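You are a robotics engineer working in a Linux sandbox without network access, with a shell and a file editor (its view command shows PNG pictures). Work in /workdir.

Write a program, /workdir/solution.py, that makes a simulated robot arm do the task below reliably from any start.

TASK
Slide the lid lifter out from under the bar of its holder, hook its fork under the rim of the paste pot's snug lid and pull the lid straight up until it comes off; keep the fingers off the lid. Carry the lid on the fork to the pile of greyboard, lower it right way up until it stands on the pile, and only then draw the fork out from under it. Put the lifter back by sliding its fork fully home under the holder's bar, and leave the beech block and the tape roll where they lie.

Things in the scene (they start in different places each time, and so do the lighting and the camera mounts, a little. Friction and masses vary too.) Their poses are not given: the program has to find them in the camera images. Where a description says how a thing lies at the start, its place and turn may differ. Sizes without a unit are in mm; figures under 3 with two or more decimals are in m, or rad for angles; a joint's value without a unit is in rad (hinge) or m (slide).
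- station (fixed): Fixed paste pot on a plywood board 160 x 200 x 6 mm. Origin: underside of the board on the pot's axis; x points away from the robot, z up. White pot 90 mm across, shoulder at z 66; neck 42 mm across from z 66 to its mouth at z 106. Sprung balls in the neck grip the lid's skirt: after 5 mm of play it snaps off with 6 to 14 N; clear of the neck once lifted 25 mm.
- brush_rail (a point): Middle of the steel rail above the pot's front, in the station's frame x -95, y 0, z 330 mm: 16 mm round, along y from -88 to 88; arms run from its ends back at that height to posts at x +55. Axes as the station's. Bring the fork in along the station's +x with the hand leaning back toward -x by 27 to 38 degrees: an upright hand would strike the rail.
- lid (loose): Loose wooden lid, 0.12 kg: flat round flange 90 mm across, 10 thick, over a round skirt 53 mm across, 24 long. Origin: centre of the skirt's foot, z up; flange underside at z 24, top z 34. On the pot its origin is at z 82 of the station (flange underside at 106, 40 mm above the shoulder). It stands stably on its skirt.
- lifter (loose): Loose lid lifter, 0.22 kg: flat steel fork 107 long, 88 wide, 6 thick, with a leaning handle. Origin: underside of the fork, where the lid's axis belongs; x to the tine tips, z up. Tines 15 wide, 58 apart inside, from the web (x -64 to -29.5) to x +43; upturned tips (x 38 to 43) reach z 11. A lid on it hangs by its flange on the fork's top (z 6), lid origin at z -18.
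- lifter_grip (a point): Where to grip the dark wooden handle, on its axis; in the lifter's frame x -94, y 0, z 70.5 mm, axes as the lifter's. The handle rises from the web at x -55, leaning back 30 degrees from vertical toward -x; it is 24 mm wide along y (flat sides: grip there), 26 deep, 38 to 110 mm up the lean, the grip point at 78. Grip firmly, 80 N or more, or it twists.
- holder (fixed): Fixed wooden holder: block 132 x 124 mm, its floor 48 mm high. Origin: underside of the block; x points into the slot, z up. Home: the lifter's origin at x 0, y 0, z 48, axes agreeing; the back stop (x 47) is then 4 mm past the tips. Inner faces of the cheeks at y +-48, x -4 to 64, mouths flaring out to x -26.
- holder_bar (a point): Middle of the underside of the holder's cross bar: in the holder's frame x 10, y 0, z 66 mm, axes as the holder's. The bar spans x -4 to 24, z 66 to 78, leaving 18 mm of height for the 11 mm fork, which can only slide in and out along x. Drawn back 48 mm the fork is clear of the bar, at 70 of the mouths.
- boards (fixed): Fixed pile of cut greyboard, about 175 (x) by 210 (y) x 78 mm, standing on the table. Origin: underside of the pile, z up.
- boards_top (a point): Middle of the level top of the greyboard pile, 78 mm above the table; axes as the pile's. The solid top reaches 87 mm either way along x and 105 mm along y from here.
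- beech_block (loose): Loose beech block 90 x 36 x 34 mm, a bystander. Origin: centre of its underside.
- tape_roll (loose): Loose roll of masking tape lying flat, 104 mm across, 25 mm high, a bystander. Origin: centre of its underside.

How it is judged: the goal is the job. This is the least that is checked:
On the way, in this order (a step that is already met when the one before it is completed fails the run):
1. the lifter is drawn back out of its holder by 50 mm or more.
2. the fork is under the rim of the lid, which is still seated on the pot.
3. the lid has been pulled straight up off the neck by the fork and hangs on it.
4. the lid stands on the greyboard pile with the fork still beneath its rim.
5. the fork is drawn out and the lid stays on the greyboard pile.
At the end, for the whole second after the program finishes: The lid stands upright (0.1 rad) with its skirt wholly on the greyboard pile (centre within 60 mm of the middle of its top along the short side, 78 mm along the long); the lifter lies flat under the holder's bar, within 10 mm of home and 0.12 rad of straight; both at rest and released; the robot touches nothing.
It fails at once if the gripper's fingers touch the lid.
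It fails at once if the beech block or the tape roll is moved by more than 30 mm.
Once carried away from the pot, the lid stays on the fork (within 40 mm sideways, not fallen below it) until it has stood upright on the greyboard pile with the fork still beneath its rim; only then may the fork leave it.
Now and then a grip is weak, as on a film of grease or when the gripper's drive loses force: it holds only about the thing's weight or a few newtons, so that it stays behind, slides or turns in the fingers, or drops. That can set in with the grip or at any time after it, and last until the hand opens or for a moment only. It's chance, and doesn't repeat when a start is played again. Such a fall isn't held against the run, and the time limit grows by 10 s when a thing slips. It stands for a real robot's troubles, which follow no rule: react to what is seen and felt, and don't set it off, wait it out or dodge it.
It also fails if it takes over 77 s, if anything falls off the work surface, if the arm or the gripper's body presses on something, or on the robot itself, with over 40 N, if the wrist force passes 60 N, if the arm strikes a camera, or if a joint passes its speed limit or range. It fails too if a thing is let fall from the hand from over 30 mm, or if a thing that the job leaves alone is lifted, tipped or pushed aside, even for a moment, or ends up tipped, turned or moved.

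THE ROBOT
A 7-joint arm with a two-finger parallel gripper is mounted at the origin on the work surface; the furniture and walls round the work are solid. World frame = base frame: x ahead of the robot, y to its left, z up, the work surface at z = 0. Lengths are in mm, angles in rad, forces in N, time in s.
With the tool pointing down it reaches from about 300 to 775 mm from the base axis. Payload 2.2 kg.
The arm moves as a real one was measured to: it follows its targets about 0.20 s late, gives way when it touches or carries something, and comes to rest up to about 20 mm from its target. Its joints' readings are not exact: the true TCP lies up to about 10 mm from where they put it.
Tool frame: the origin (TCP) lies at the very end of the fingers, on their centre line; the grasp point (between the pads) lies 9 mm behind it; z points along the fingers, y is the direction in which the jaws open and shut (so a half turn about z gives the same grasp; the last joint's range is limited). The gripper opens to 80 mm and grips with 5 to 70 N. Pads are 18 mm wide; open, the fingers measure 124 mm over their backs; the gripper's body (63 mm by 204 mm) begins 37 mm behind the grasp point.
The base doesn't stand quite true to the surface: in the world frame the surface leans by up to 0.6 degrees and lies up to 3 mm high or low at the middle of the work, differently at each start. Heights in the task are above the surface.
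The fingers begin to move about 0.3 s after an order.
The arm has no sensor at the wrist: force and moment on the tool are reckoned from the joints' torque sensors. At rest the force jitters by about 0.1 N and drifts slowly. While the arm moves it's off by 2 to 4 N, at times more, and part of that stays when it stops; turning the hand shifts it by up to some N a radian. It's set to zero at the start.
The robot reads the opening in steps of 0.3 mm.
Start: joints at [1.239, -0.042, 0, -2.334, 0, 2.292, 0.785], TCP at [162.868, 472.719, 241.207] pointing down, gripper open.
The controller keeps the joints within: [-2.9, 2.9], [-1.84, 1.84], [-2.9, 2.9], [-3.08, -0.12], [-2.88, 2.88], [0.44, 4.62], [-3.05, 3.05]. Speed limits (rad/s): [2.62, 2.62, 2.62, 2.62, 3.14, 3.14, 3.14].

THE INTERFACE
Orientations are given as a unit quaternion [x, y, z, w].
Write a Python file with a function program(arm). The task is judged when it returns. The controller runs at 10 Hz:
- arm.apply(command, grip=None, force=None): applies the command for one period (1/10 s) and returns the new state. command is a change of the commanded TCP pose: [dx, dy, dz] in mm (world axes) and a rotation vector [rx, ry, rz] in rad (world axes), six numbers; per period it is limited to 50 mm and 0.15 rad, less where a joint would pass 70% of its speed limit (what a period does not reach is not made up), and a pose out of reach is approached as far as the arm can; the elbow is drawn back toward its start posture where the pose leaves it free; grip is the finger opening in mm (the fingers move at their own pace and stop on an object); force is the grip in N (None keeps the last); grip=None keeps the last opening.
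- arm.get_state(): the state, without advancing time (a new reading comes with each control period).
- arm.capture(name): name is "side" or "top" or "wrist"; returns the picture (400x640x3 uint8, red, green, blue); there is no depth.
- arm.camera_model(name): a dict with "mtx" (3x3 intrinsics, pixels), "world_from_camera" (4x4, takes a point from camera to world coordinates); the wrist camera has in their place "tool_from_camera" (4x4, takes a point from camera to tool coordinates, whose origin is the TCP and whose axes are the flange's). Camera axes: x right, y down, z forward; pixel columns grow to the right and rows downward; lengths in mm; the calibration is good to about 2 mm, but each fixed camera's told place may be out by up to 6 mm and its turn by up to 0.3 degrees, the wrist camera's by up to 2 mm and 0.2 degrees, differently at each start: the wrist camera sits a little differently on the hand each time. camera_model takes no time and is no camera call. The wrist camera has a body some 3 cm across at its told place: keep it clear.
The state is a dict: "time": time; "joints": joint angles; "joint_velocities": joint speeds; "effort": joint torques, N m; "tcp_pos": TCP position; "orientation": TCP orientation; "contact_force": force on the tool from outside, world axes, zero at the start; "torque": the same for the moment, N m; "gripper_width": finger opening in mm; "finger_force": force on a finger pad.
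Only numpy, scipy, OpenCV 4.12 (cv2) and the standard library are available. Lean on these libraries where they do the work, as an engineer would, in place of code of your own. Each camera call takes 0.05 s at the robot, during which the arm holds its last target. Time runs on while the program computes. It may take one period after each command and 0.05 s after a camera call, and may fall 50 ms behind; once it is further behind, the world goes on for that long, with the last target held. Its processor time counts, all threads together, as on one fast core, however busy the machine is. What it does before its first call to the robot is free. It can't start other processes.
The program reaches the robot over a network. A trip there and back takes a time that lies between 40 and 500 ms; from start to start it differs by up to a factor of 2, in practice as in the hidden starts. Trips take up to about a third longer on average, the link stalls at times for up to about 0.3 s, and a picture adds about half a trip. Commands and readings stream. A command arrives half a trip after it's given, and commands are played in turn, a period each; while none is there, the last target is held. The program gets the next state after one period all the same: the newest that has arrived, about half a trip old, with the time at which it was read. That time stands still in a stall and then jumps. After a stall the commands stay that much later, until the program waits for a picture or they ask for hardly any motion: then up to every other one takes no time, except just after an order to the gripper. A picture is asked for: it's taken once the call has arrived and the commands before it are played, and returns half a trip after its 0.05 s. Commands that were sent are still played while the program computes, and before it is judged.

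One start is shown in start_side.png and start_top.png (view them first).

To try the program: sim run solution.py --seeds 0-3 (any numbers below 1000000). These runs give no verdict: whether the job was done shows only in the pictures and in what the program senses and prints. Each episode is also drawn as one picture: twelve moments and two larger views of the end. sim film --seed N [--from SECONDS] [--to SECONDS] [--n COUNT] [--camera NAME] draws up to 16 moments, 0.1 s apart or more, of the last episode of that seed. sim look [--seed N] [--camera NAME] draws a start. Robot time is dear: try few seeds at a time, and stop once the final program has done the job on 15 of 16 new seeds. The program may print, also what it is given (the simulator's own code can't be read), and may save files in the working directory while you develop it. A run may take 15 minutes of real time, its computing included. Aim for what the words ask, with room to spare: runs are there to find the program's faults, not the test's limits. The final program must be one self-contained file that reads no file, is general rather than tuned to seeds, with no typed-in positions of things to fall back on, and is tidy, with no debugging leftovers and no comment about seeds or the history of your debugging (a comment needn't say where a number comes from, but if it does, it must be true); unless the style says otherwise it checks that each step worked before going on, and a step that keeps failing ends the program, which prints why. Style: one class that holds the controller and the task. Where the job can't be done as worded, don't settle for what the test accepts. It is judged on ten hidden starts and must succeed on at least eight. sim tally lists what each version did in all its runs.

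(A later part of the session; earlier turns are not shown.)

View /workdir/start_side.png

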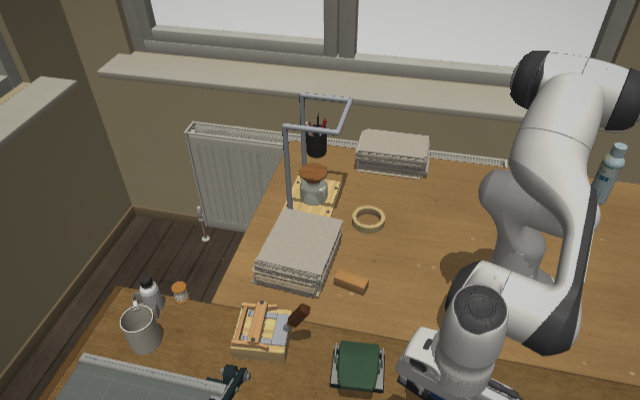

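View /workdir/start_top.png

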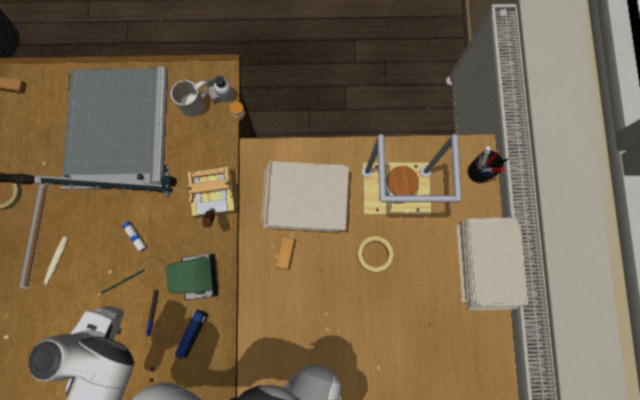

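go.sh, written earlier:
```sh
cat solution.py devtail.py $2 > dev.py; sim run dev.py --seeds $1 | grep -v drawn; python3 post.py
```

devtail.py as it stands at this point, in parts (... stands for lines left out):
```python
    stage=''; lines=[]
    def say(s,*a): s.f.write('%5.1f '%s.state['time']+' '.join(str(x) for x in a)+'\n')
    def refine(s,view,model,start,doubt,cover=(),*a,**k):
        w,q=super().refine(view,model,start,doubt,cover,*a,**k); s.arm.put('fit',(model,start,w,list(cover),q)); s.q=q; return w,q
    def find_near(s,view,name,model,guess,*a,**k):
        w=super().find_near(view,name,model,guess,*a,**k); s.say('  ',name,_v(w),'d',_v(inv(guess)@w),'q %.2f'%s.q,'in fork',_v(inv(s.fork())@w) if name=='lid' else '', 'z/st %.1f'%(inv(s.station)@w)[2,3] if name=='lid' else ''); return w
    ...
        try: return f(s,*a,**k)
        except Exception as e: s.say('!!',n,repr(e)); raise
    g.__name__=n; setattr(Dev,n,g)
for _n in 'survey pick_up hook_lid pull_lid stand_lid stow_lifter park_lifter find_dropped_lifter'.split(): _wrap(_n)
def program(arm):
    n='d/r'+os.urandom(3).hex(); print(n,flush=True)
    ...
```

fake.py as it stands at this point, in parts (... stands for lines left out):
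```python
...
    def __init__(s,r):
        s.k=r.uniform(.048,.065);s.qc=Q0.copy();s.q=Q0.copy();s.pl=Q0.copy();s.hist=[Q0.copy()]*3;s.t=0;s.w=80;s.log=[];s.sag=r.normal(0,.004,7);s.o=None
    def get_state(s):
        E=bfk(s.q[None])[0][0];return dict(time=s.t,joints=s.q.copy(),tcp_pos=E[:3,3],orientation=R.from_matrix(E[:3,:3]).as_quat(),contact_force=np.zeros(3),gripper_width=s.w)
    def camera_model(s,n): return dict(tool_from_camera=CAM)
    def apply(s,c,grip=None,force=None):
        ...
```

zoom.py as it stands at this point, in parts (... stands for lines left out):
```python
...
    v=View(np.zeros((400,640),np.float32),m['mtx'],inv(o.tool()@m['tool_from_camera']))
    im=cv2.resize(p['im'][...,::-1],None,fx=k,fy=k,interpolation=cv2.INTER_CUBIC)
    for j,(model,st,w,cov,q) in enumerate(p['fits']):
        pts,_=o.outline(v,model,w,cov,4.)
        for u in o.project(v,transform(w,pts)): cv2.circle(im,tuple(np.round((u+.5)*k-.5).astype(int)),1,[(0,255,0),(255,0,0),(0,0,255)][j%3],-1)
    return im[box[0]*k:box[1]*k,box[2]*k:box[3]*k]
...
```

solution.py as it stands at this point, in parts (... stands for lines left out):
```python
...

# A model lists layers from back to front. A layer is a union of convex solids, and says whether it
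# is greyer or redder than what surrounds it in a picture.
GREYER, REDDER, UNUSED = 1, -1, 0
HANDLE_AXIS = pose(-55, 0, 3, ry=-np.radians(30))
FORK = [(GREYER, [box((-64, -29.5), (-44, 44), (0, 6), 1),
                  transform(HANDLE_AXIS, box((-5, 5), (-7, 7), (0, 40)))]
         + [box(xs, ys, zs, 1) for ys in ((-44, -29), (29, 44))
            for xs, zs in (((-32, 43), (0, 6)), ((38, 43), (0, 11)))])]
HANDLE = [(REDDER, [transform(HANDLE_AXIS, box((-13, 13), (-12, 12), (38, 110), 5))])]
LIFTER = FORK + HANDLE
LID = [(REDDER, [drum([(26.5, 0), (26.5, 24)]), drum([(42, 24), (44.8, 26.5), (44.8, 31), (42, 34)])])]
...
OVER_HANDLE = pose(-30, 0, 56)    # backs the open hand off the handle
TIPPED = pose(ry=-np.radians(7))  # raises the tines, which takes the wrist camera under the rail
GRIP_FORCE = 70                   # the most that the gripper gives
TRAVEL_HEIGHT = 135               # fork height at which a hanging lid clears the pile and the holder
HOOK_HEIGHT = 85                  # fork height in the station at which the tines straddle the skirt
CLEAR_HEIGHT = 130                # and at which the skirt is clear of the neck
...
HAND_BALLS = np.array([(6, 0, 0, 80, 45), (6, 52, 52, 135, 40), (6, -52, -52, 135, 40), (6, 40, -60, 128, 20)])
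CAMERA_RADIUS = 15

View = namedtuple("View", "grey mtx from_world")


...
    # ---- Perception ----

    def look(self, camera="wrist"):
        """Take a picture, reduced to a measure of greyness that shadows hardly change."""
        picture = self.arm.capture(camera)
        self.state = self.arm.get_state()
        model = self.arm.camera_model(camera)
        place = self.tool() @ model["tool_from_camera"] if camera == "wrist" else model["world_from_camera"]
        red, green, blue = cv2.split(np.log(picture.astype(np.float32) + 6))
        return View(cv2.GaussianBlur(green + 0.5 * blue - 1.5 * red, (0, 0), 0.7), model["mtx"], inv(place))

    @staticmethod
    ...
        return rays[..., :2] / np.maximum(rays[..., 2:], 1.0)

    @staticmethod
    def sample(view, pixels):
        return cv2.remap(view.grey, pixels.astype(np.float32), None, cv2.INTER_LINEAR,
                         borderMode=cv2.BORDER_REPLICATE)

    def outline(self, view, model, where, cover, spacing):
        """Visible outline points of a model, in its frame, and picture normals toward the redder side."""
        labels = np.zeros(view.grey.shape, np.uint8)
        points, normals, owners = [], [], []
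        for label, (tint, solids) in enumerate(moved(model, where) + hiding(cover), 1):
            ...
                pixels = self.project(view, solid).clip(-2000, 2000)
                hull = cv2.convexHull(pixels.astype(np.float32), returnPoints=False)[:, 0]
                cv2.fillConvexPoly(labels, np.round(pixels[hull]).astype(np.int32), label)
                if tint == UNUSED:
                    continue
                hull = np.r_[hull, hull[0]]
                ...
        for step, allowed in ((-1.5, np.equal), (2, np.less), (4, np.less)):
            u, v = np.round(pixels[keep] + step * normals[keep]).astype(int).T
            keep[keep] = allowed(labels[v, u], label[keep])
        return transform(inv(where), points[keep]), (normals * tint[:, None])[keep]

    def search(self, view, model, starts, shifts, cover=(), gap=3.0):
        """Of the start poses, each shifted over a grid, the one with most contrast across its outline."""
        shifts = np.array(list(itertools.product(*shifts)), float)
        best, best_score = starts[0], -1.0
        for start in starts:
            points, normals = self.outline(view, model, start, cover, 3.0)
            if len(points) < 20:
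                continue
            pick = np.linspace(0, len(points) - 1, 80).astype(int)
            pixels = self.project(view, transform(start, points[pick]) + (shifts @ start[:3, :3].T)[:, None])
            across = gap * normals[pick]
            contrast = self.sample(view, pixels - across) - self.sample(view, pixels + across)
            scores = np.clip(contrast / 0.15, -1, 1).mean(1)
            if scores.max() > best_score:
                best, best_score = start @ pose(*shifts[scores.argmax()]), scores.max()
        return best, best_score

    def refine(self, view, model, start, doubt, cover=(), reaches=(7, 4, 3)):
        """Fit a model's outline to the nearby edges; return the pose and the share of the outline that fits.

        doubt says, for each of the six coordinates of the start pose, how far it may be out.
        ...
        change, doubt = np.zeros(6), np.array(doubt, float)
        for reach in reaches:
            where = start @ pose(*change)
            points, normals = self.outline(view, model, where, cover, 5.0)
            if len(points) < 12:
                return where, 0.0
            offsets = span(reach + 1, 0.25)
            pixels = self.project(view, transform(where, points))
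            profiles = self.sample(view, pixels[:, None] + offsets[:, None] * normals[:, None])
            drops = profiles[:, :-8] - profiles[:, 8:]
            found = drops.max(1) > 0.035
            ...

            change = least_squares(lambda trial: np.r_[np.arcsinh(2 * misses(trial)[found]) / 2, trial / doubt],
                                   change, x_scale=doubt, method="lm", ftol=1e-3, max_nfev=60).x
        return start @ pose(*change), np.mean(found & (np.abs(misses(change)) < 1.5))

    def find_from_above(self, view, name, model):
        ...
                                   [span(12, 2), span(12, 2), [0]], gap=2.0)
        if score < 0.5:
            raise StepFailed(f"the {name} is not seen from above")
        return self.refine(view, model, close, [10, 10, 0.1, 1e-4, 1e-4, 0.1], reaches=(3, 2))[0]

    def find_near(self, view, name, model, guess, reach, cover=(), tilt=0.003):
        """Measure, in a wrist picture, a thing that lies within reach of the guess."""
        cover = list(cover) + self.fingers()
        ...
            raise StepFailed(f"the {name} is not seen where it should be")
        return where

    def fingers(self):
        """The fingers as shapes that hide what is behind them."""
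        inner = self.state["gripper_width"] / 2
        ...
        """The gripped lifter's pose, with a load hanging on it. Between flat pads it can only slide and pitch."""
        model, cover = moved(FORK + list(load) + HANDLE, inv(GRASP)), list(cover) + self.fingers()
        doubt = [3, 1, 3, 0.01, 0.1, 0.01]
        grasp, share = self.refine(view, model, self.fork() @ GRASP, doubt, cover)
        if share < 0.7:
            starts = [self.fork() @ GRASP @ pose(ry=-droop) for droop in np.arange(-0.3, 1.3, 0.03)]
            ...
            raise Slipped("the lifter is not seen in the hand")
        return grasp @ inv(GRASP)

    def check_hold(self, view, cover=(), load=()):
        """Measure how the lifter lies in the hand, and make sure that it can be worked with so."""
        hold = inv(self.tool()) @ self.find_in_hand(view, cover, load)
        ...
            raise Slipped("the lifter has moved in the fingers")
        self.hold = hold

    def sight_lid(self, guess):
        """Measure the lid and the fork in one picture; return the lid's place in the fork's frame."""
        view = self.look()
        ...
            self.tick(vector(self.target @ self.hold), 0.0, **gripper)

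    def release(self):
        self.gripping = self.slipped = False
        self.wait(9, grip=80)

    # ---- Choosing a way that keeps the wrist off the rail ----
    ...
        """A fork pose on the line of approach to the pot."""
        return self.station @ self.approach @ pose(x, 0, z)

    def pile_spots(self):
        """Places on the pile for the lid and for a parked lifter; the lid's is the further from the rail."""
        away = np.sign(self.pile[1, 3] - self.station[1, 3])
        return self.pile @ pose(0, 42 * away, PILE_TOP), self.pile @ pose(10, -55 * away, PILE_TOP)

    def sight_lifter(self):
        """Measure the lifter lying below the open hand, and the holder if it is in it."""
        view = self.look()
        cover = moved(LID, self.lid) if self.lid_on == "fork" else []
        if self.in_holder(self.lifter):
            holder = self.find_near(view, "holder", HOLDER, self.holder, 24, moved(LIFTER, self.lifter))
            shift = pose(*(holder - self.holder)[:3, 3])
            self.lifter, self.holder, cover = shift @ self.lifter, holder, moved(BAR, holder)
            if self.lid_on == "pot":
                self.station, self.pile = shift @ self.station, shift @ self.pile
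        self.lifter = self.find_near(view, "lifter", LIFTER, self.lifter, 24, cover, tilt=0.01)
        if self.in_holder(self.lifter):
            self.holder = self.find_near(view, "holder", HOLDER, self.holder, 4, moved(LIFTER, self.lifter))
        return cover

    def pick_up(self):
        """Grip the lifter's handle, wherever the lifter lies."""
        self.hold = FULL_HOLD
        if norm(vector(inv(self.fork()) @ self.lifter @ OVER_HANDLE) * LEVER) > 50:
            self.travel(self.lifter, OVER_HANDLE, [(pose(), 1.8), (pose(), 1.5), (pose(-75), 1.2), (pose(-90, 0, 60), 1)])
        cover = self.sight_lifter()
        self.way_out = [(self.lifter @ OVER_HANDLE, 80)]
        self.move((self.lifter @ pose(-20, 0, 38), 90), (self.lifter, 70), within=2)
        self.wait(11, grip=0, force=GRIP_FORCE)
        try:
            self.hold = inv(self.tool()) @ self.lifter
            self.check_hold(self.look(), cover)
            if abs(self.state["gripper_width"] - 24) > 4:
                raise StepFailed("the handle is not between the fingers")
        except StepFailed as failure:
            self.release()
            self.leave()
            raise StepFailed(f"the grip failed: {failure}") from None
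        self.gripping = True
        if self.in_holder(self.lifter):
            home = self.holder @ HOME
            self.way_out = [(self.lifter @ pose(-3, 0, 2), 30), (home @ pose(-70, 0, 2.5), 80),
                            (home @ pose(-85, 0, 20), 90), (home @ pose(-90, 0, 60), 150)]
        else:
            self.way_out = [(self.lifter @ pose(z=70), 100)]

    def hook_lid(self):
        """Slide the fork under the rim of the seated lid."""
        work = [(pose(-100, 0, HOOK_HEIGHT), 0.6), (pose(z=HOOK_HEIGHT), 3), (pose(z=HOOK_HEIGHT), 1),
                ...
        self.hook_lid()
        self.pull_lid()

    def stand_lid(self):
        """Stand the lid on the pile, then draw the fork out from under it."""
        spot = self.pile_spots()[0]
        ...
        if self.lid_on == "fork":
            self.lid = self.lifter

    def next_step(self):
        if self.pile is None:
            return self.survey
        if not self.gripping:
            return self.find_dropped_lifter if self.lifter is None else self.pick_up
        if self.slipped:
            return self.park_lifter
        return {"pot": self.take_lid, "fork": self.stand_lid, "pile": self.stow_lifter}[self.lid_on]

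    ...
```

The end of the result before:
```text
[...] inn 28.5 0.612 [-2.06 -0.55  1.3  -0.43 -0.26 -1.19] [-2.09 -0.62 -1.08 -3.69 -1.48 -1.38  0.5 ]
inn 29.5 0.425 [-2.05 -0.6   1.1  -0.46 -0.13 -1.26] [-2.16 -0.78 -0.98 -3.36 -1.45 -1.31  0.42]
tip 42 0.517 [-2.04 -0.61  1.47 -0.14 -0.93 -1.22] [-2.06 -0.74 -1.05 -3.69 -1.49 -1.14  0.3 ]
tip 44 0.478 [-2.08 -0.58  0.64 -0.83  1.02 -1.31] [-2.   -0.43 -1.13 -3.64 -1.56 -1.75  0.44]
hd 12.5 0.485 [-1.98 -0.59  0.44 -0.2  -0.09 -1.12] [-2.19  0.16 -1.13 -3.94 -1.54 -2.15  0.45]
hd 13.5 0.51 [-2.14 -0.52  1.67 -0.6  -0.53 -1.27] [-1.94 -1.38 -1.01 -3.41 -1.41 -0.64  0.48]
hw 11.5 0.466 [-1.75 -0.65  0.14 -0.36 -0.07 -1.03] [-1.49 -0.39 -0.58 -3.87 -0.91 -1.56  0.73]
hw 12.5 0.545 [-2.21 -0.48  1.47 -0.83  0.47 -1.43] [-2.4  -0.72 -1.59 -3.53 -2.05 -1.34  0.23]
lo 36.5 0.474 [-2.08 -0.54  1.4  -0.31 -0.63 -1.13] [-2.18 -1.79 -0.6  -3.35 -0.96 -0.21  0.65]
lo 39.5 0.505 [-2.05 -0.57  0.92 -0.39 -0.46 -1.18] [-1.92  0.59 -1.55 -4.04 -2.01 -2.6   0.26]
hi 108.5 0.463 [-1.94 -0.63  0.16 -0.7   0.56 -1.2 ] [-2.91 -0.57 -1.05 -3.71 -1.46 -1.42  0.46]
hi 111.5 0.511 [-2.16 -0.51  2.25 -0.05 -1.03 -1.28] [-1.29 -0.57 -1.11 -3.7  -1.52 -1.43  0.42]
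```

```bash
cd /workdir; python3 - <<'E'
s=open('solution.py').read()
def rep(a,b,n=1):
    global s
    assert s.count(a)>=1,a
    s=s.replace(a,b)
def block(a,b,new):
    global s
    i=s.index(a);j=s.index(b,i);s=s[:i]+new+s[j:]
rep("box((-64, -29.5), (-44, 44), (0, 6), 1)","box((-64, -29.5), (-44, 44), (0, 6), 1.5)")
rep("[box(xs, ys, zs, 1) for ys in ((-44, -29), (29, 44))","[box(xs, ys, zs, 1.5) for ys in ((-44, -29.4), (29.4, 44))")
rep("box((-13, 13), (-12, 12), (38, 110), 5)","box((-12.7, 12.7), (-11.6, 11.6), (38, 110), 4.5)")
rep('View = namedtuple("View", "grey mtx from_world")','View = namedtuple("View", "tints mtx from_world")')
rep('"""Take a picture, reduced to a measure of greyness that shadows hardly change."""','''"""Take a picture, reduced to two colour ratios that shadows hardly change.

        The first is high on the greyer things, the second on the redder ones.
        """''')
rep('''        return View(cv2.GaussianBlur(green + 0.5 * blue - 1.5 * red, (0, 0), 0.7), model["mtx"], inv(place))''','''        tints = cv2.merge([blue + 0.25 * green - 1.25 * red, 1.5 * red - green - 0.5 * blue])
        return View(cv2.GaussianBlur(tints, (0, 0), 0.7), model["mtx"], inv(place))''')
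rep("GREYER, REDDER, UNUSED = 1, -1, 0","GREYER, REDDER, UNUSED = 0, 1, None")
block("    def sample(","    def outline(",'''    def sample(view, pixels, redder):
        both = cv2.remap(view.tints, pixels.astype(np.float32), None, cv2.INTER_LINEAR,
                         borderMode=cv2.BORDER_REPLICATE)
        return np.where(redder, both[..., REDDER], both[..., GREYER])

''')
rep('"""Visible outline points of a model, in its frame, and picture normals toward the redder side."""','"""Visible outline points of a model, in its frame, their outward picture normals and their tints."""')
rep("np.zeros(view.grey.shape, np.uint8)","np.zeros(view.tints.shape[:2], np.uint8)")
rep("if tint == UNUSED","if tint is UNUSED")
rep("(normals * tint[:, None])[keep]","normals[keep], tint[keep]")
rep("points, normals = self.outline(view, model, start","points, normals, tint = self.outline(view, model, start")
rep("contrast = self.sample(view, pixels - across) - self.sample(view, pixels + across)","contrast = self.sample(view, pixels - across, tint[pick]) - self.sample(view, pixels + across, tint[pick])")
rep("scores = np.clip(contrast / 0.15, -1, 1).mean(1)","scores = np.clip(contrast / 0.15, -1, 1).mean(1) * min(len(points) / enough, 1)")
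rep("cover=(), gap=3.0):","cover=(), gap=3.0, enough=20):")
rep('''"""Of the start poses, each shifted over a grid, the one with most contrast across its outline."""''','''"""Of the start poses, each shifted over a grid, the one with most contrast across its outline.

        An outline of which less than enough points are in view counts for less.
        """''')
rep("points, normals = self.outline(view, model, where","points, normals, tint = self.outline(view, model, where")
rep("offsets[:, None] * normals[:, None])","offsets[:, None] * normals[:, None], tint[:, None])")
rep("return where, 0.0","return Fit(where, 0, 0.0)")
rep("        return start @ pose(*change), np.mean(found & (np.abs(misses(change)) < 1.5))","        fitting = found & (np.abs(misses(change)) < 1.5)\n        return Fit(start @ pose(*change), fitting.sum(), fitting.mean())")
rep('"""Fit a model\'s outline to the nearby edges; return the pose and the share of the outline that fits.','"""Fit a model\'s outline to the nearby edges.')
rep('View = namedtuple("View", "tints mtx from_world")','View = namedtuple("View", "tints mtx from_world")\nFit = namedtuple("Fit", "where points share")  # a pose, and how much of the outline lies on edges')
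rep("reaches=(3, 2))[0]","reaches=(3, 2)).where")
block("    def find_near(","    def fingers(",'''    def find_near(self, view, name, model, guess, reach, cover=()):
        """Measure, in a wrist picture, a thing that lies within reach of the guess."""
        cover = list(cover) + self.fingers()
        rough, _ = self.search(view, model, [guess], [span(reach, 2), span(reach, 2), span(reach * 0.6, 3)], cover)
        fit = self.refine(view, model, rough, [10, 10, 10, 0.001, 0.001, 0.05], cover)
        if fit.share < 0.35:
            raise StepFailed(f"the {name} is not seen where it should be")
        return fit.where

''')
rep(", cover, tilt=0.01)",", cover)")
block("        grasp, share = self.refine(view, model, self.fork() @ GRASP","    def check_hold",'''        fit = self.refine(view, model, self.fork() @ GRASP, doubt, cover)
        if fit.share > 0.7:
            return fit.where @ inv(GRASP)
        # Either the fork is hard to tell from its background, or it lies elsewhere.
        starts = [self.fork() @ GRASP @ pose(ry=-droop) for droop in np.arange(-0.3, 1.2, 0.04)]
        rough, _ = self.search(view, model, starts, [span(14, 2), [0], np.arange(-9, 40, 3)], cover, enough=200)
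        other = self.refine(view, model, rough, doubt, cover)
        if other.points > 1.25 * fit.points + 10 and other.share > 0.4:
            return other.where @ inv(GRASP)
        if fit.points < 25:
            raise Slipped("the lifter is not seen in the hand")
        return self.fork()

''')
block("    def pile_spots(","    def sight_lifter(",'''    def pile_spot(self):
        """Where on the pile the lid goes: a little off its middle, away from the rail."""
        return self.pile @ pose(0, 25 * np.sign(self.pile[1, 3] - self.station[1, 3]), PILE_TOP)

    def level(self, where):
        """An upright frame at a place, facing the way the fork does."""
        return pose(*where[:3, 3], rz=vector(self.target @ self.hold)[5])

''')
block("    def pick_up(","        if self.in_holder(self.lifter):\n            home",'''    def pick_up(self):
        """Grip the lifter's handle, wherever the lifter lies."""
        self.hold = FULL_HOLD
        distance = norm(vector(inv(self.fork()) @ self.lifter @ OVER_HANDLE) * LEVER)
        if distance > 120:
            work = [(pose(), 1.8), (pose(), 1.5), (pose(-75), 1.2), (pose(-90, 0, 60), 1)]
            self.travel(self.lifter, OVER_HANDLE, work)
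        elif distance > 30:
            self.move((self.lifter @ OVER_HANDLE, 120), within=8)
        cover = self.sight_lifter()
        self.way_out = [(self.lifter @ OVER_HANDLE, 80)]
        self.move((self.lifter @ pose(-20, 0, 38), 90), (self.lifter, 70), within=2)
        self.wait(11, grip=0, force=GRIP_FORCE)
        view = self.look()
        if abs(self.state["gripper_width"] - 24) > 4 or self.state["finger_force"] < GRIP_FORCE / 2:
            self.release()
            raise StepFailed("the fingers do not hold the handle firmly")
        self.gripping = True
        self.hold = inv(self.tool()) @ self.lifter
''')
rep('''            self.way_out = [(self.lifter @ pose(z=70), 100)]
''','''            self.way_out = [(self.lifter @ pose(z=70), 100)]
        self.check_hold(view, cover)
''')
block("    def stand_lid(","    def next_step(",'''    def on_pile(self):
        return norm((inv(self.pile_spot()) @ self.fork())[:3, 3]) < 50

    def stand_lid(self):
        """Stand the lid on the pile, then draw the fork out from under it."""
        if not self.on_pile():
            work = [(pose(), 2), (pose(), 2), (pose(-100), 2), (pose(-115, 0, 55), 0.6)]
            self.travel(self.pile_spot(), pose(z=85), work, free_turn=0.3)
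            if norm(self.sight_lid(self.fork() @ HANG) - HANG[:3, 3]) > 12:
                raise StepFailed("the lid does not hang on the fork")
            spot = self.level(self.pile_spot())
            self.way_out = [(spot @ pose(z=85), 100)]
            self.move((spot @ pose(z=35), 110), (spot @ pose(z=11), 45), within=3, firmness=0.6)
        # The lid stands once it has stayed behind the sinking fork.
        for _ in range(4):
            place = self.sight_lid(self.fork() @ pose(z=-10))
            if norm((place - [0, 0, -SLACK_HEIGHT]) / [8, 4, 3.5]) < 1:
                break
            self.move((self.level(self.lid) @ pose(z=SLACK_HEIGHT), 35), within=2, firmness=0.7)
        else:
            raise StepFailed("the lid does not come to stand on the pile")
        self.lid_on, stand = "pile", self.level(self.lid)
        self.way_out = [(stand @ pose(-105, 0, SLACK_HEIGHT), 80), (stand @ pose(-120, 0, 55), 130)]
        self.move((stand @ pose(-55, 0, SLACK_HEIGHT), 60), within=6, firmness=0.7)
        self.lid = self.find_near(self.look(), "lid", LID, self.lid, 16)
        if norm((inv(stand) @ self.lid)[:3, 3]) > 12:
            self.lid_on, self.way_out = "fork", []
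            self.move((self.level(self.lid) @ pose(z=SLACK_HEIGHT), 50), within=3)
            raise StepFailed("the lid did not stay where it was stood")

    def sight_holder(self):
        """Carry the lifter to above the holder's mouth and measure the holder from there."""
        work = [(pose(-62), 2), (pose(), 2), (pose(), 1.5), (OVER_HANDLE, 1.2)]
        self.travel(self.holder @ HOME, pose(-80, 0, 75), work)
        view = self.look()
        lifter = self.find_in_hand(view)
        self.holder = self.find_near(view, "holder", HOLDER, self.holder, 14, moved(LIFTER, lifter))
        return lifter

    def stow_lifter(self):
        """Slide the fork home under the holder's bar, let go and check how it lies."""
        if not self.in_holder(self.fork()):
            lifter = self.sight_holder()
            mouth = self.holder @ HOME @ pose(-64)
            self.way_out = [(mouth @ pose(-12, 0, 3), 60), (mouth @ pose(-20, 0, 75), 120)]
            if self.has_slipped(lifter):
                self.lay_flat(lifter, mouth)
            else:
                self.hold = inv(self.tool()) @ lifter
                self.move((mouth @ pose(-6, 0, 22), 110), (mouth @ pose(z=3), 45), within=2)
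        home = self.holder @ HOME
        self.move((home @ pose(-10, 0, 2), 55), (home @ pose(z=0.5), 30), within=2.5, firmness=0.5)
        self.lifter = self.find_in_hand(self.look(), moved(BAR, self.holder))
        if norm((inv(home) @ self.lifter)[:3, 3] / [30, 8, 8]) > 1:
            raise StepFailed("the fork has not gone into the holder")
        self.release()
        self.move((self.target @ self.hold @ OVER_HANDLE, 110), within=8)
        self.sight_lifter()
        miss = vector(inv(self.holder @ HOME) @ self.lifter)
        if norm(miss[:3]) > 7 or norm(miss[3:]) > 0.08:
            raise StepFailed("the lifter is not fully home")
        self.done = True

    def lay_flat(self, lifter, spot):
        """Rest the tips of a drooping lifter on a surface and sink the hand round them till it lies at spot."""
        pads = inv(lifter) @ self.tool() @ PADS
        arc = []
        for droop in np.linspace(vector(inv(spot) @ lifter)[4], 0, 6):
            point = spot @ pose(43, ry=droop) @ pose(-43) @ pads
            arc.append(pose(*(point - spot @ inv(self.hold) @ PADS)[:3, 3]) @ spot)
        clearance = np.clip(self.fork()[2, 3] - arc[0][2, 3], 0, 20)
        self.move((arc[0] @ pose(z=clearance), 90), (arc[0], 40), within=4, firmness=0.5)
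        self.wait(1, force=LOOSE_FORCE)
        self.move(*[(where, 60) for where in arc[1:]], within=4, firmness=np.array([0.5, 0.5, 0.2, 0.5, 0.5, 0.5]))
        self.wait(4, force=GRIP_FORCE)
        self.hold = inv(self.target) @ spot

    def park_lifter(self):
        """Set a lifter that has slipped down on the pile, with the lid if it carries it, and let go."""
        if not self.on_pile():
            self.travel(self.pile_spot(), pose(z=95), [(pose(50, 0, 85), 1), (pose(), 2), (pose(), 6)])
        spot = self.level(self.pile_spot())
        load = moved(LID, HANG) if self.lid_on == "fork" else ()
        self.lay_flat(self.find_in_hand(self.look(), load=load), spot)
        self.release()
        self.lifter = spot
        if load:
            self.lid = spot
        self.move((spot @ pose(*OVER_HANDLE[:3, 3] / 4) @ self.target_offset(), 90), within=8)

    def find_dropped_lifter(self):
        """Look for a lifter that has left the fingers; it can be taken up again if it lies flat."""
        self.release()
        self.hold = FULL_HOLD
        x, y, z, _, _, turn = vector(self.fork())
        x = min(x - 20, self.station[0, 3] - 125) if abs(y - self.station[1, 3]) < 140 else x - 20
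        self.move((pose(x, y, z + 5, rz=turn), 120), (pose(x, y, max(z, 125), rz=turn), 120), within=8)
        view = self.look()
        model = FORK + (LID if self.lid_on == "fork" else []) + HANDLE
        starts = [pose(x + 30, y, height, rz=turn + twist) for height in (0, 48, PILE_TOP) for twist in span(0.7, 0.14)]
        cover = moved(BAR, self.holder) + self.fingers()
        rough, _ = self.search(view, model, starts, [span(120, 4), span(180, 4), [0]], cover, gap=4, enough=200)
        rough, _ = self.search(view, model, [rough @ pose(rz=twist) for twist in span(0.15, 0.05)],
                               [span(12, 2), span(12, 2), span(12, 4)], cover)
        self.lifter = self.find_near(view, "dropped lifter", model, rough, 6, cover)
        if self.lid_on == "fork":
            self.lid = self.lifter

''')
rep('''        self.move((spot @ pose(*OVER_HANDLE[:3, 3] / 4) @ self.target_offset(), 90), within=8)''','''        self.move((spot @ OVER_HANDLE, 110), within=8)''')
rep('''        self.gripping = self.slipped = False
''','''        self.gripping, self.slipped, self.way_out = False, False, []
''')
rep('''        if self.slipped:
            return''','''        if self.slipped and self.lid_on != "pile":
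            return''')
block("    def check_hold(","    def sight_lid(",'''    def has_slipped(self, lifter):
        slip = vector(inv(self.tool() @ PADS) @ lifter @ GRASP)
        return norm(slip[:3]) > 12 or norm(slip[3:]) > 0.1

    def check_hold(self, view, cover=(), load=()):
        """Measure how the lifter lies in the hand, and make sure that it can be worked with so."""
        lifter = self.find_in_hand(view, cover, load)
        if self.has_slipped(lifter):
            raise Slipped("the lifter has moved in the fingers")
        self.hold = inv(self.tool()) @ lifter

''')
rep("TRAVEL_HEIGHT = 135 ","LOOSE_FORCE = 15                  # lets the handle turn between the pads\nTRAVEL_HEIGHT = 135 ")
open('solution.py','w').write(s)
s=open('devtail.py').read()
s=s.replace("w,q=super().refine(view,model,start,doubt,cover,*a,**k);","r=super().refine(view,model,start,doubt,cover,*a,**k); w,q=r.where,r.share;").replace("s.q=q; return w,q","s.q=q; return r").replace("park_lifter find","park_lifter lay_flat find")
open('devtail.py','w').write(s)
s=open('fake.py').read()
s=s.replace("gripper_width=s.w)","gripper_width=s.w,finger_force=70)")
open('fake.py','w').write(s)
for f in('show.py','zoom.py'):
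    s=open(f).read().replace("pts,_=o.outline","pts,_,_=o.outline");open(f,'w').write(s)
E
export OMP_NUM_THREADS=1 OPENBLAS_NUM_THREADS=1;python3 fake.py 8 | tail -4; sh go.sh 3,5; for f in $(ls -t d/r*.txt|head -2); do echo $f; cat $f; done
```

```text
low [194.34 194.96 196.41 209.05 224.22 224.45 224.54]
done 1.0
3 t 53 clr 21 cam 8 n 5 stand_lid [[626.34, -279.49, -0.04], [594.09, -40.19, -0.06], [597.78, 182.24, 0.12]] []
Counter()
seed 3: stopped at 45.78 s: the arm or the gripper's body pressed on something with over 40 N (gripper body/arm wrist3 on station_c16) (45.78 s, 2.08 s of it while the program computed)
  peaks (forces smoothed over 0.04 s; joint_speed as a share of its limit): {'wrist_N': 40.27, 'joint_speed': 0.7}
  printed:
    d/r4b9117
    take_lid: the lid does not hang on the fork, clear of the neck; trying again.
    take_lid: the lid does not come off; trying again.
seed 5: ran (74.81 s, 2.66 s of it while the program computed)
  peaks (forces smoothed over 0.04 s; joint_speed as a share of its limit): {'wrist_N': 18.48, 'joint_speed': 0.54}
  printed:
    d/r346949
    take_lid: the lifter has moved in the fingers; trying again.
    The lid stands on the pile and the lifter is home.
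2 run
d/r346949 arm 30 (hook_lid sph 3 q5 0.70) link7 10 cam 3.6 (stand_lid 48.2) max|q3| 1.73 limit 0.22
d/r4b9117 arm 26 (hook_lid sph 7 q5 0.47) link7 15 cam 25.9 (hook_lid 29.0) max|q3| 2.77 limit 0.09
d/r346949.txt
  0.0 SURVEY
  0.1 PICK_UP
  0.1    rehearse 128 gap 407 cost 13
  5.7   moved err [-2.7 1.3 -1.6 | -0.003 0.031 -0.002] F [ 3.6 -3.7  0.4] q [ 0.21  0.07 -0.86  2.66]
  5.7    rehearse 1 gap 407 cost 0
  6.0    holder [606.3 277.3 5.8 | -0.000 -0.000 -0.275] d [7.5 6.4 5.8 | 0.000 -0.000 -0.016] q 0.89 in fork  
  6.0    lifter [603.7 279.0 58.6 | 0.000 -0.001 -0.246] d [-3.0 1.0 4.7 | 0.001 -0.001 0.014] q 0.82 in fork  
  6.0    holder [607.1 277.4 5.4 | -0.000 -0.000 -0.266] d [0.8 0.3 -0.4 | 0.000 -0.000 0.009] q 0.88 in fork  
  7.8   moved err [-0.6 0.7 0.2 | -0.002 0.005 0.004] F [ 0.9 -2.3  0.1] q [ 0.37 -0.12 -0.95  2.78]
  9.1    hold [-5.1 0.3 3.1 | 0.002 -0.004 0.043] q 0.94
  9.1 HOOK_LID
 11.2   moved err [9.6 4.4 -32.0 | 0.003 -0.002 0.008] F [ 2.1 -1.4 -4. ] q [ 0.22 -0.22 -0.92  2.71]
 11.2    rehearse 128 gap 36 cost 15
 15.0   moved err [-0.2 5.2 -0.3 | 0.025 0.001 0.013] F [-0.4 -1.6  0.1] q [-0.34 -1.72 -0.26  3.01]
 15.0    rehearse 1 gap 36 cost 5
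 15.3    hold [-7.8 0.3 4.9 | 0.002 -0.136 0.005] q 1.00
 15.3 !! hook_lid Slipped('the lifter has moved in the fingers')
 15.3 PARK_LIFTER
 15.3    rehearse 128 gap 149 cost 8
 18.6   moved err [-4.6 -2.3 1.7 | 0.004 -0.007 -0.010] F [ 1.  -1.3 -1. ] q [-0.02 -0.17 -0.14  2.98]
 18.6    rehearse 1 gap 159 cost 0
 18.8    hold [-8.1 0.5 5.1 | 0.004 -0.133 0.007] q 0.96
 18.8 LAY_FLAT
 21.8   moved err [3.3 -0.5 3.1 | 0.004 -0.007 -0.003] F [ 2.5 -2.6  1.4] q [ 0.2  -0.11 -0.1   3.16]
 23.1   moved err [3.4 -0.0 1.8 | 0.006 -0.003 -0.004] F [ 1.7 -1.9 -0.5] q [ 0.23 -0.12 -0.09  3.21]
 25.7   moved err [5.1 0.4 -4.0 | -0.004 -0.012 0.008] F [ 1.1 -0.7  1.9] q [ 0.03 -0.34 -0.19  3.12]
 25.7 PICK_UP
 25.9    lifter [652.3 -15.2 85.5 | 0.000 -0.001 -0.053] d [2.5 2.8 1.7 | 0.000 -0.001 0.017] q 0.93 in fork  
 28.5   moved err [-0.0 -0.2 1.9 | 0.001 0.002 -0.003] F [ 1. -2.  1.] q [ 0.23 -0.1   0.01  3.22]
 29.9    hold [-0.4 0.1 2.0 | 0.002 0.022 0.005] q 0.90
 29.9 HOOK_LID
 31.0   moved err [7.4 -0.5 -24.1 | 0.000 -0.014 0.005] F [ 2.1 -1.6 -4.2] q [ 0.13 -0.13 -0.02  3.09]
 31.0    rehearse 128 gap 34 cost 12
 35.2   moved err [1.0 3.1 2.1 | 0.002 0.001 0.006] F [ 2.1 -2.2 -2.6] q [ 0.02 -0.3   0.76  2.97]
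 35.2    rehearse 1 gap 34 cost 3
 35.5    hold [0.1 0.2 1.3 | 0.003 0.013 0.006] q 1.00
 35.5    pot [651.7 -309.5 0.4 | -0.001 -0.001 -0.100] d [3.8 -9.2 -5.5 | -0.001 -0.001 0.013] q 0.76 in fork  
 37.5   moved err [-0.0 -0.1 -0.2 | -0.004 -0.004 0.008] F [ 1.  -3.2 -1.2] q [ 0.27 -0.05  1.03  3.  ]
 37.9    lid [649.3 -307.5 85.4 | -0.001 -0.001 -0.109] d [-2.5 1.6 3.0 | -0.000 -0.000 -0.009] q 1.00 in fork [54.0 2.4 1.6 | 0.004 0.001 0.073] z/st 85.0
 37.9    hold [0.2 0.1 1.5 | 0.002 0.011 0.004] q 0.96
 40.9   moved err [3.4 -1.5 0.7 | 0.001 -0.005 -0.003] F [-0.2 -1.7  0.2] q [0.38 0.13 0.61 3.02]
 41.1    lid [649.4 -307.2 86.9 | -0.001 -0.001 -0.092] d [0.1 0.4 1.5 | -0.000 -0.000 0.008] q 1.00 in fork [-3.8 1.7 -1.8 | -0.003 0.004 0.094] z/st 83.5
 41.1    hold [-0.4 0.3 2.0 | 0.005 0.018 0.007] q 0.95
 41.1 PULL_LID
 42.6   moved err [4.0 0.3 -14.5 | 0.008 -0.003 -0.003] F [ 0.5 -3.1 -4.4] q [0.33 0.16 0.48 2.97]
 44.6    lid [652.3 -309.6 117.9 | 0.003 0.001 -0.197] d [4.0 -2.1 13.0 | -0.000 -0.000 -0.014] q 1.00 in fork [0.3 -0.8 -17.8 | 0.006 0.016 -0.012] z/st 113.0
 44.6    hold [-0.5 0.4 1.8 | 0.007 0.020 0.007] q 0.98
 46.8   moved err [-2.2 0.5 -2.0 | -0.002 0.003 -0.001] F [ 1.2 -2.7 -3.2] q [0.26 0.17 0.37 2.93]
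 47.0    lid [649.0 -308.1 115.6 | -0.003 0.002 -0.200] d [2.1 -1.5 0.7 | -0.000 -0.000 -0.015] q 1.00 in fork [0.8 -1.0 -18.8 | 0.001 0.002 -0.015] z/st 110.7
 47.0    hold [-0.5 0.4 1.8 | 0.006 0.019 0.007] q 0.97
 47.0 STAND_LID
 49.6   moved err [21.0 -2.9 -1.1 | -0.007 -0.040 0.009] F [ 0.1 -2.5 -4.2] q [0.07 0.68 0.85 3.02]
 49.6    rehearse 128 gap 122 cost 11
 53.3   moved err [-2.0 2.0 3.5 | 0.034 0.003 0.000] F [ 1.8 -1.9 -0.9] q [ 0.    0.89 -0.18  2.95]
 53.3    rehearse 1 gap 159 cost 5
 53.6    lid [653.2 -15.1 152.0 | 0.034 0.000 -0.139] d [5.2 0.6 -2.3 | -0.000 -0.000 0.003] q 1.00 in fork [0.7 -0.8 -18.5 | 0.016 0.006 0.002] z/st 147.4
 53.6    hold [-2.1 0.9 4.9 | 0.007 0.038 0.004] q 0.84
 55.5   moved err [1.8 0.3 1.7 | 0.001 -0.002 -0.004] F [ 0.8 -2.3 -1.4] q [ 0.2   0.21 -0.76  3.05]
 55.9    lid [648.5 -19.0 83.9 | 0.001 -0.003 -0.145] d [-2.7 -1.6 -2.6 | 0.000 -0.000 -0.002] q 1.00 in fork [-4.4 -1.7 -12.8 | 0.005 0.005 -0.004] z/st 79.3
 55.9    hold [-0.9 0.3 2.8 | 0.004 0.025 0.005] q 0.84
 58.0   moved err [1.5 0.6 -2.4 | 0.004 0.002 -0.003] F [ 2.3 -1.2 -0.9] q [ 0.22 -0.07 -0.63  3.12]
 58.2    lid [650.2 -18.7 84.3 | 0.004 0.002 -0.136] d [0.2 -0.0 6.3 | 0.000 -0.000 0.009] q 1.00 in fork [0.2 -0.3 -3.5 | 0.000 -0.001 0.008] z/st 79.7
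 58.2    hold [-1.0 0.3 2.7 | 0.003 0.027 0.005] q 0.79
 59.7   moved err [4.4 -1.4 1.1 | -0.009 0.001 0.006] F [ 1.1 -1.5 -0.4] q [ 0.11 -0.35 -0.79  3.16]
 60.0    lid [649.8 -17.7 82.6 | 0.004 0.002 -0.135] d [-0.5 0.9 -1.8 | 0.000 -0.000 0.001] q 1.00 in fork [53.3 1.8 -9.7 | 0.007 0.001 0.007] z/st 77.9
 60.0 STOW_LIFTER
 61.5   moved err [16.7 0.9 -23.3 | 0.020 -0.007 -0.012] F [ 0.4 -2.3 -2.9] q [-0.09 -0.37 -0.96  3.12]
 61.5    rehearse 128 gap 244 cost 6
 63.7   moved err [-2.0 -2.8 -1.1 | 0.004 0.010 -0.000] F [ 1.1 -2.3 -2.1] q [ 0.1   0.29 -0.81  2.59]
 63.7    rehearse 1 gap 417 cost 0
 63.9    hold [0.1 0.2 1.0 | 0.003 0.015 0.006] q 1.00
 63.9    holder [609.1 276.7 2.9 | -0.000 -0.001 -0.279] d [2.1 -0.1 -2.6 | 0.000 -0.000 -0.013] q 0.89 in fork  
 66.8   moved err [3.6 3.5 2.9 | 0.001 -0.015 0.005] F [ 0.5 -0.7 -0.2] q [ 0.32 -0.06 -1.02  2.71]
 70.0   moved err [-4.8 1.7 5.2 | 0.004 -0.002 -0.002] F [-10.2  -3.8  13.2] q [ 0.39 -0.23 -0.84  2.78]
 70.3    hold [-0.8 0.5 2.1 | 0.008 0.026 0.006] q 0.95
 73.0   moved err [3.0 -2.1 -6.1 | 0.002 -0.002 0.002] F [ 1.2 -1.9 -0.2] q [ 0.25 -0.29 -0.76  2.72]
 73.2    holder [604.3 278.8 6.0 | 0.000 -0.001 -0.269] d [-5.3 0.7 3.2 | 0.000 -0.000 0.010] q 0.91 in fork  
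 73.2    lifter [605.9 282.1 57.8 | 0.009 -0.014 -0.263] d [5.0 1.7 -1.6 | 0.001 0.000 0.016] q 0.97 in fork  
 73.2    holder [604.2 278.8 6.1 | 0.000 -0.001 -0.268] d [-0.0 0.0 0.1 | 0.000 -0.000 0.001] q 0.91 in fork  
 73.2 END True
d/r4b9117.txt
  0.0 SURVEY
  0.2 PICK_UP
  0.2    rehearse 128 gap 33 cost 42
  8.4   moved err [-2.5 1.3 -2.4 | 0.008 -0.009 0.005] F [-0.4 -3.6 -1.3] q [-0.28 -2.46 -0.08  3.15]
  8.4    rehearse 1 gap 33 cost 8
  8.7    holder [634.1 -286.6 -0.8 | -0.000 -0.000 -0.207] d [6.5 4.2 -0.8 | 0.000 -0.000 0.023] q 0.82 in fork  
  8.7    lifter [631.5 -284.6 52.0 | -0.000 -0.001 -0.220] d [-3.0 1.4 4.8 | -0.000 -0.001 0.010] q 0.92 in fork  
  8.7    holder [634.6 -286.2 -0.9 | -0.000 -0.000 -0.198] d [0.3 0.4 -0.1 | -0.000 -0.000 0.009] q 0.86 in fork  
 10.5   moved err [-0.4 0.9 -0.9 | 0.007 0.006 0.003] F [-2.4 -2.8 -1. ] q [-0.45 -2.75 -0.27  3.19]
 11.8    hold [-4.7 -0.2 -1.5 | -0.006 0.010 -0.009] q 0.90
 11.8 HOOK_LID
 13.7   moved err [16.9 4.5 -19.1 | 0.023 -0.026 -0.003] F [-1.4 -3.4 -4.5] q [-0.29 -2.29 -0.02  3.22]
 13.7    rehearse 128 gap 30 cost 63
 19.7   moved err [-1.9 3.6 -1.1 | 0.008 0.009 -0.007] F [-0.2 -3.7 -2.9] q [-0.35 -0.54  0.46  3.06]
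 19.7    rehearse 1 gap 30 cost 33
 20.1    hold [-4.5 -0.2 -1.9 | -0.005 0.011 -0.008] q 0.97
 20.1    pot [581.5 -75.7 2.1 | -0.000 -0.001 0.051] d [4.4 -1.0 2.9 | -0.000 -0.001 0.009] q 0.65 in fork  
 22.0   moved err [-1.1 -0.9 0.8 | -0.002 -0.004 0.005] F [ 0.4 -1.9 -3. ] q [-0.25 -1.48  0.57  3.22]
 22.2    lid [576.5 -73.9 84.7 | -0.000 -0.001 0.053] d [-4.8 2.1 0.6 | -0.000 -0.000 0.002] q 1.00 in fork [53.5 4.1 -3.5 | 0.003 0.003 -0.133] z/st 82.6
 22.2    hold [-4.3 -0.3 -1.5 | -0.006 0.003 -0.009] q 0.97
 24.0   moved err [0.4 -0.9 0.3 | -0.006 -0.008 -0.003] F [-1.  -1.8 -2.1] q [-0.24 -1.96  0.41  3.22]
 24.2    lid [576.3 -73.6 84.7 | -0.000 -0.001 0.061] d [-0.1 0.3 -0.0 | -0.000 -0.000 0.010] q 1.00 in fork [-1.9 2.1 -3.6 | 0.006 0.009 -0.121] z/st 82.0
 24.2    hold [-5.1 -0.0 -1.0 | -0.003 0.016 -0.009] q 0.96
 24.2 PULL_LID
 25.7   moved err [-2.3 1.5 -6.0 | 0.006 0.005 0.001] F [ 0.7 -2.5 -8.4] q [-0.17 -1.56  0.34  3.09]
 26.1    lid [578.9 -74.1 104.7 | -0.005 0.005 0.191] d [4.5 -1.4 3.5 | -0.000 0.000 0.005] q 1.00 in fork [3.6 0.4 -17.2 | 0.007 0.002 0.007] z/st 102.0
 26.1    hold [-5.0 -0.2 -1.5 | -0.006 0.015 -0.012] q 0.95
 28.3   moved err [-4.4 0.6 -4.5 | -0.000 0.007 -0.006] F [ -7.1  -4.7 -11.7] q [-0.14 -1.25  0.41  3.05]
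 28.6    lid [575.7 -72.9 109.2 | -0.001 0.006 0.185] d [4.1 0.2 -1.0 | 0.000 -0.000 0.005] q 1.00 in fork [4.3 0.2 -19.0 | 0.001 -0.001 0.003] z/st 106.5
 28.6    hold [-4.9 -0.2 -1.7 | -0.006 0.012 -0.010] q 0.95
 28.6 !! pull_lid StepFailed('the lid does not hang on the fork, clear of the neck')
 28.6 HOOK_LID
 32.3   moved err [17.7 -1.8 -19.8 | -0.012 -0.004 0.010] F [-1.  -1.9 -4.5] q [-0.34 -0.8   0.26  3.12]
 32.3    rehearse 128 gap 30 cost 51
 35.7   moved err [-2.7 1.4 -0.9 | 0.000 0.017 0.001] F [ 1.1 -3.5 -1.9] q [-0.37 -0.52  0.35  3.04]
 35.7    rehearse 1 gap 30 cost 36
 36.0    hold [-4.3 -0.2 -2.0 | -0.005 0.009 -0.009] q 0.98
 36.0    pot [581.6 -74.9 4.1 | -0.000 -0.001 0.050] d [5.1 -1.5 1.4 | -0.000 -0.000 -0.001] q 0.64 in fork  
 38.2   moved err [-0.9 -0.8 0.2 | -0.003 -0.000 0.010] F [-1.2 -3.8 -2.9] q [-0.24 -1.46  0.5   3.23]
 38.6    lid [579.6 -71.4 108.4 | -0.001 -0.001 0.065] d [-1.7 3.5 22.3 | -0.000 0.000 0.015] q 1.00 in fork [56.2 5.3 19.6 | 0.002 -0.001 -0.101] z/st 104.3
 38.6    hold [-4.5 -0.3 -1.5 | -0.006 0.006 -0.010] q 0.95
 40.5   moved err [0.9 -0.4 -0.2 | -0.004 -0.006 -0.003] F [-1.  -3.9 -3.4] q [-0.18 -1.73  0.36  3.15]
 40.7    lid [580.4 -72.7 101.4 | -0.001 -0.001 0.052] d [0.7 -1.3 -7.0 | -0.000 0.000 0.002] q 0.91 in fork [-1.1 -0.7 -9.4 | 0.004 0.002 -0.115] z/st 75.0
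 40.7    hold [-5.2 0.0 -1.1 | -0.003 0.016 -0.009] q 0.94
 40.7 PULL_LID
 41.9   moved err [-7.8 -0.3 -14.3 | -0.000 0.013 -0.004] F [-8.  -3.1 -8.8] q [-0.15 -1.37  0.28  3.07]
 45.2 !! pull_lid StepFailed('the lid does not come off')
 45.2 HOOK_LID
 45.7   moved err [-10.1 -0.5 -50.9 | -0.003 0.022 -0.004] F [-27.5  -4.4 -28.6] q [-0.06 -0.79  0.67  3.  ]
```

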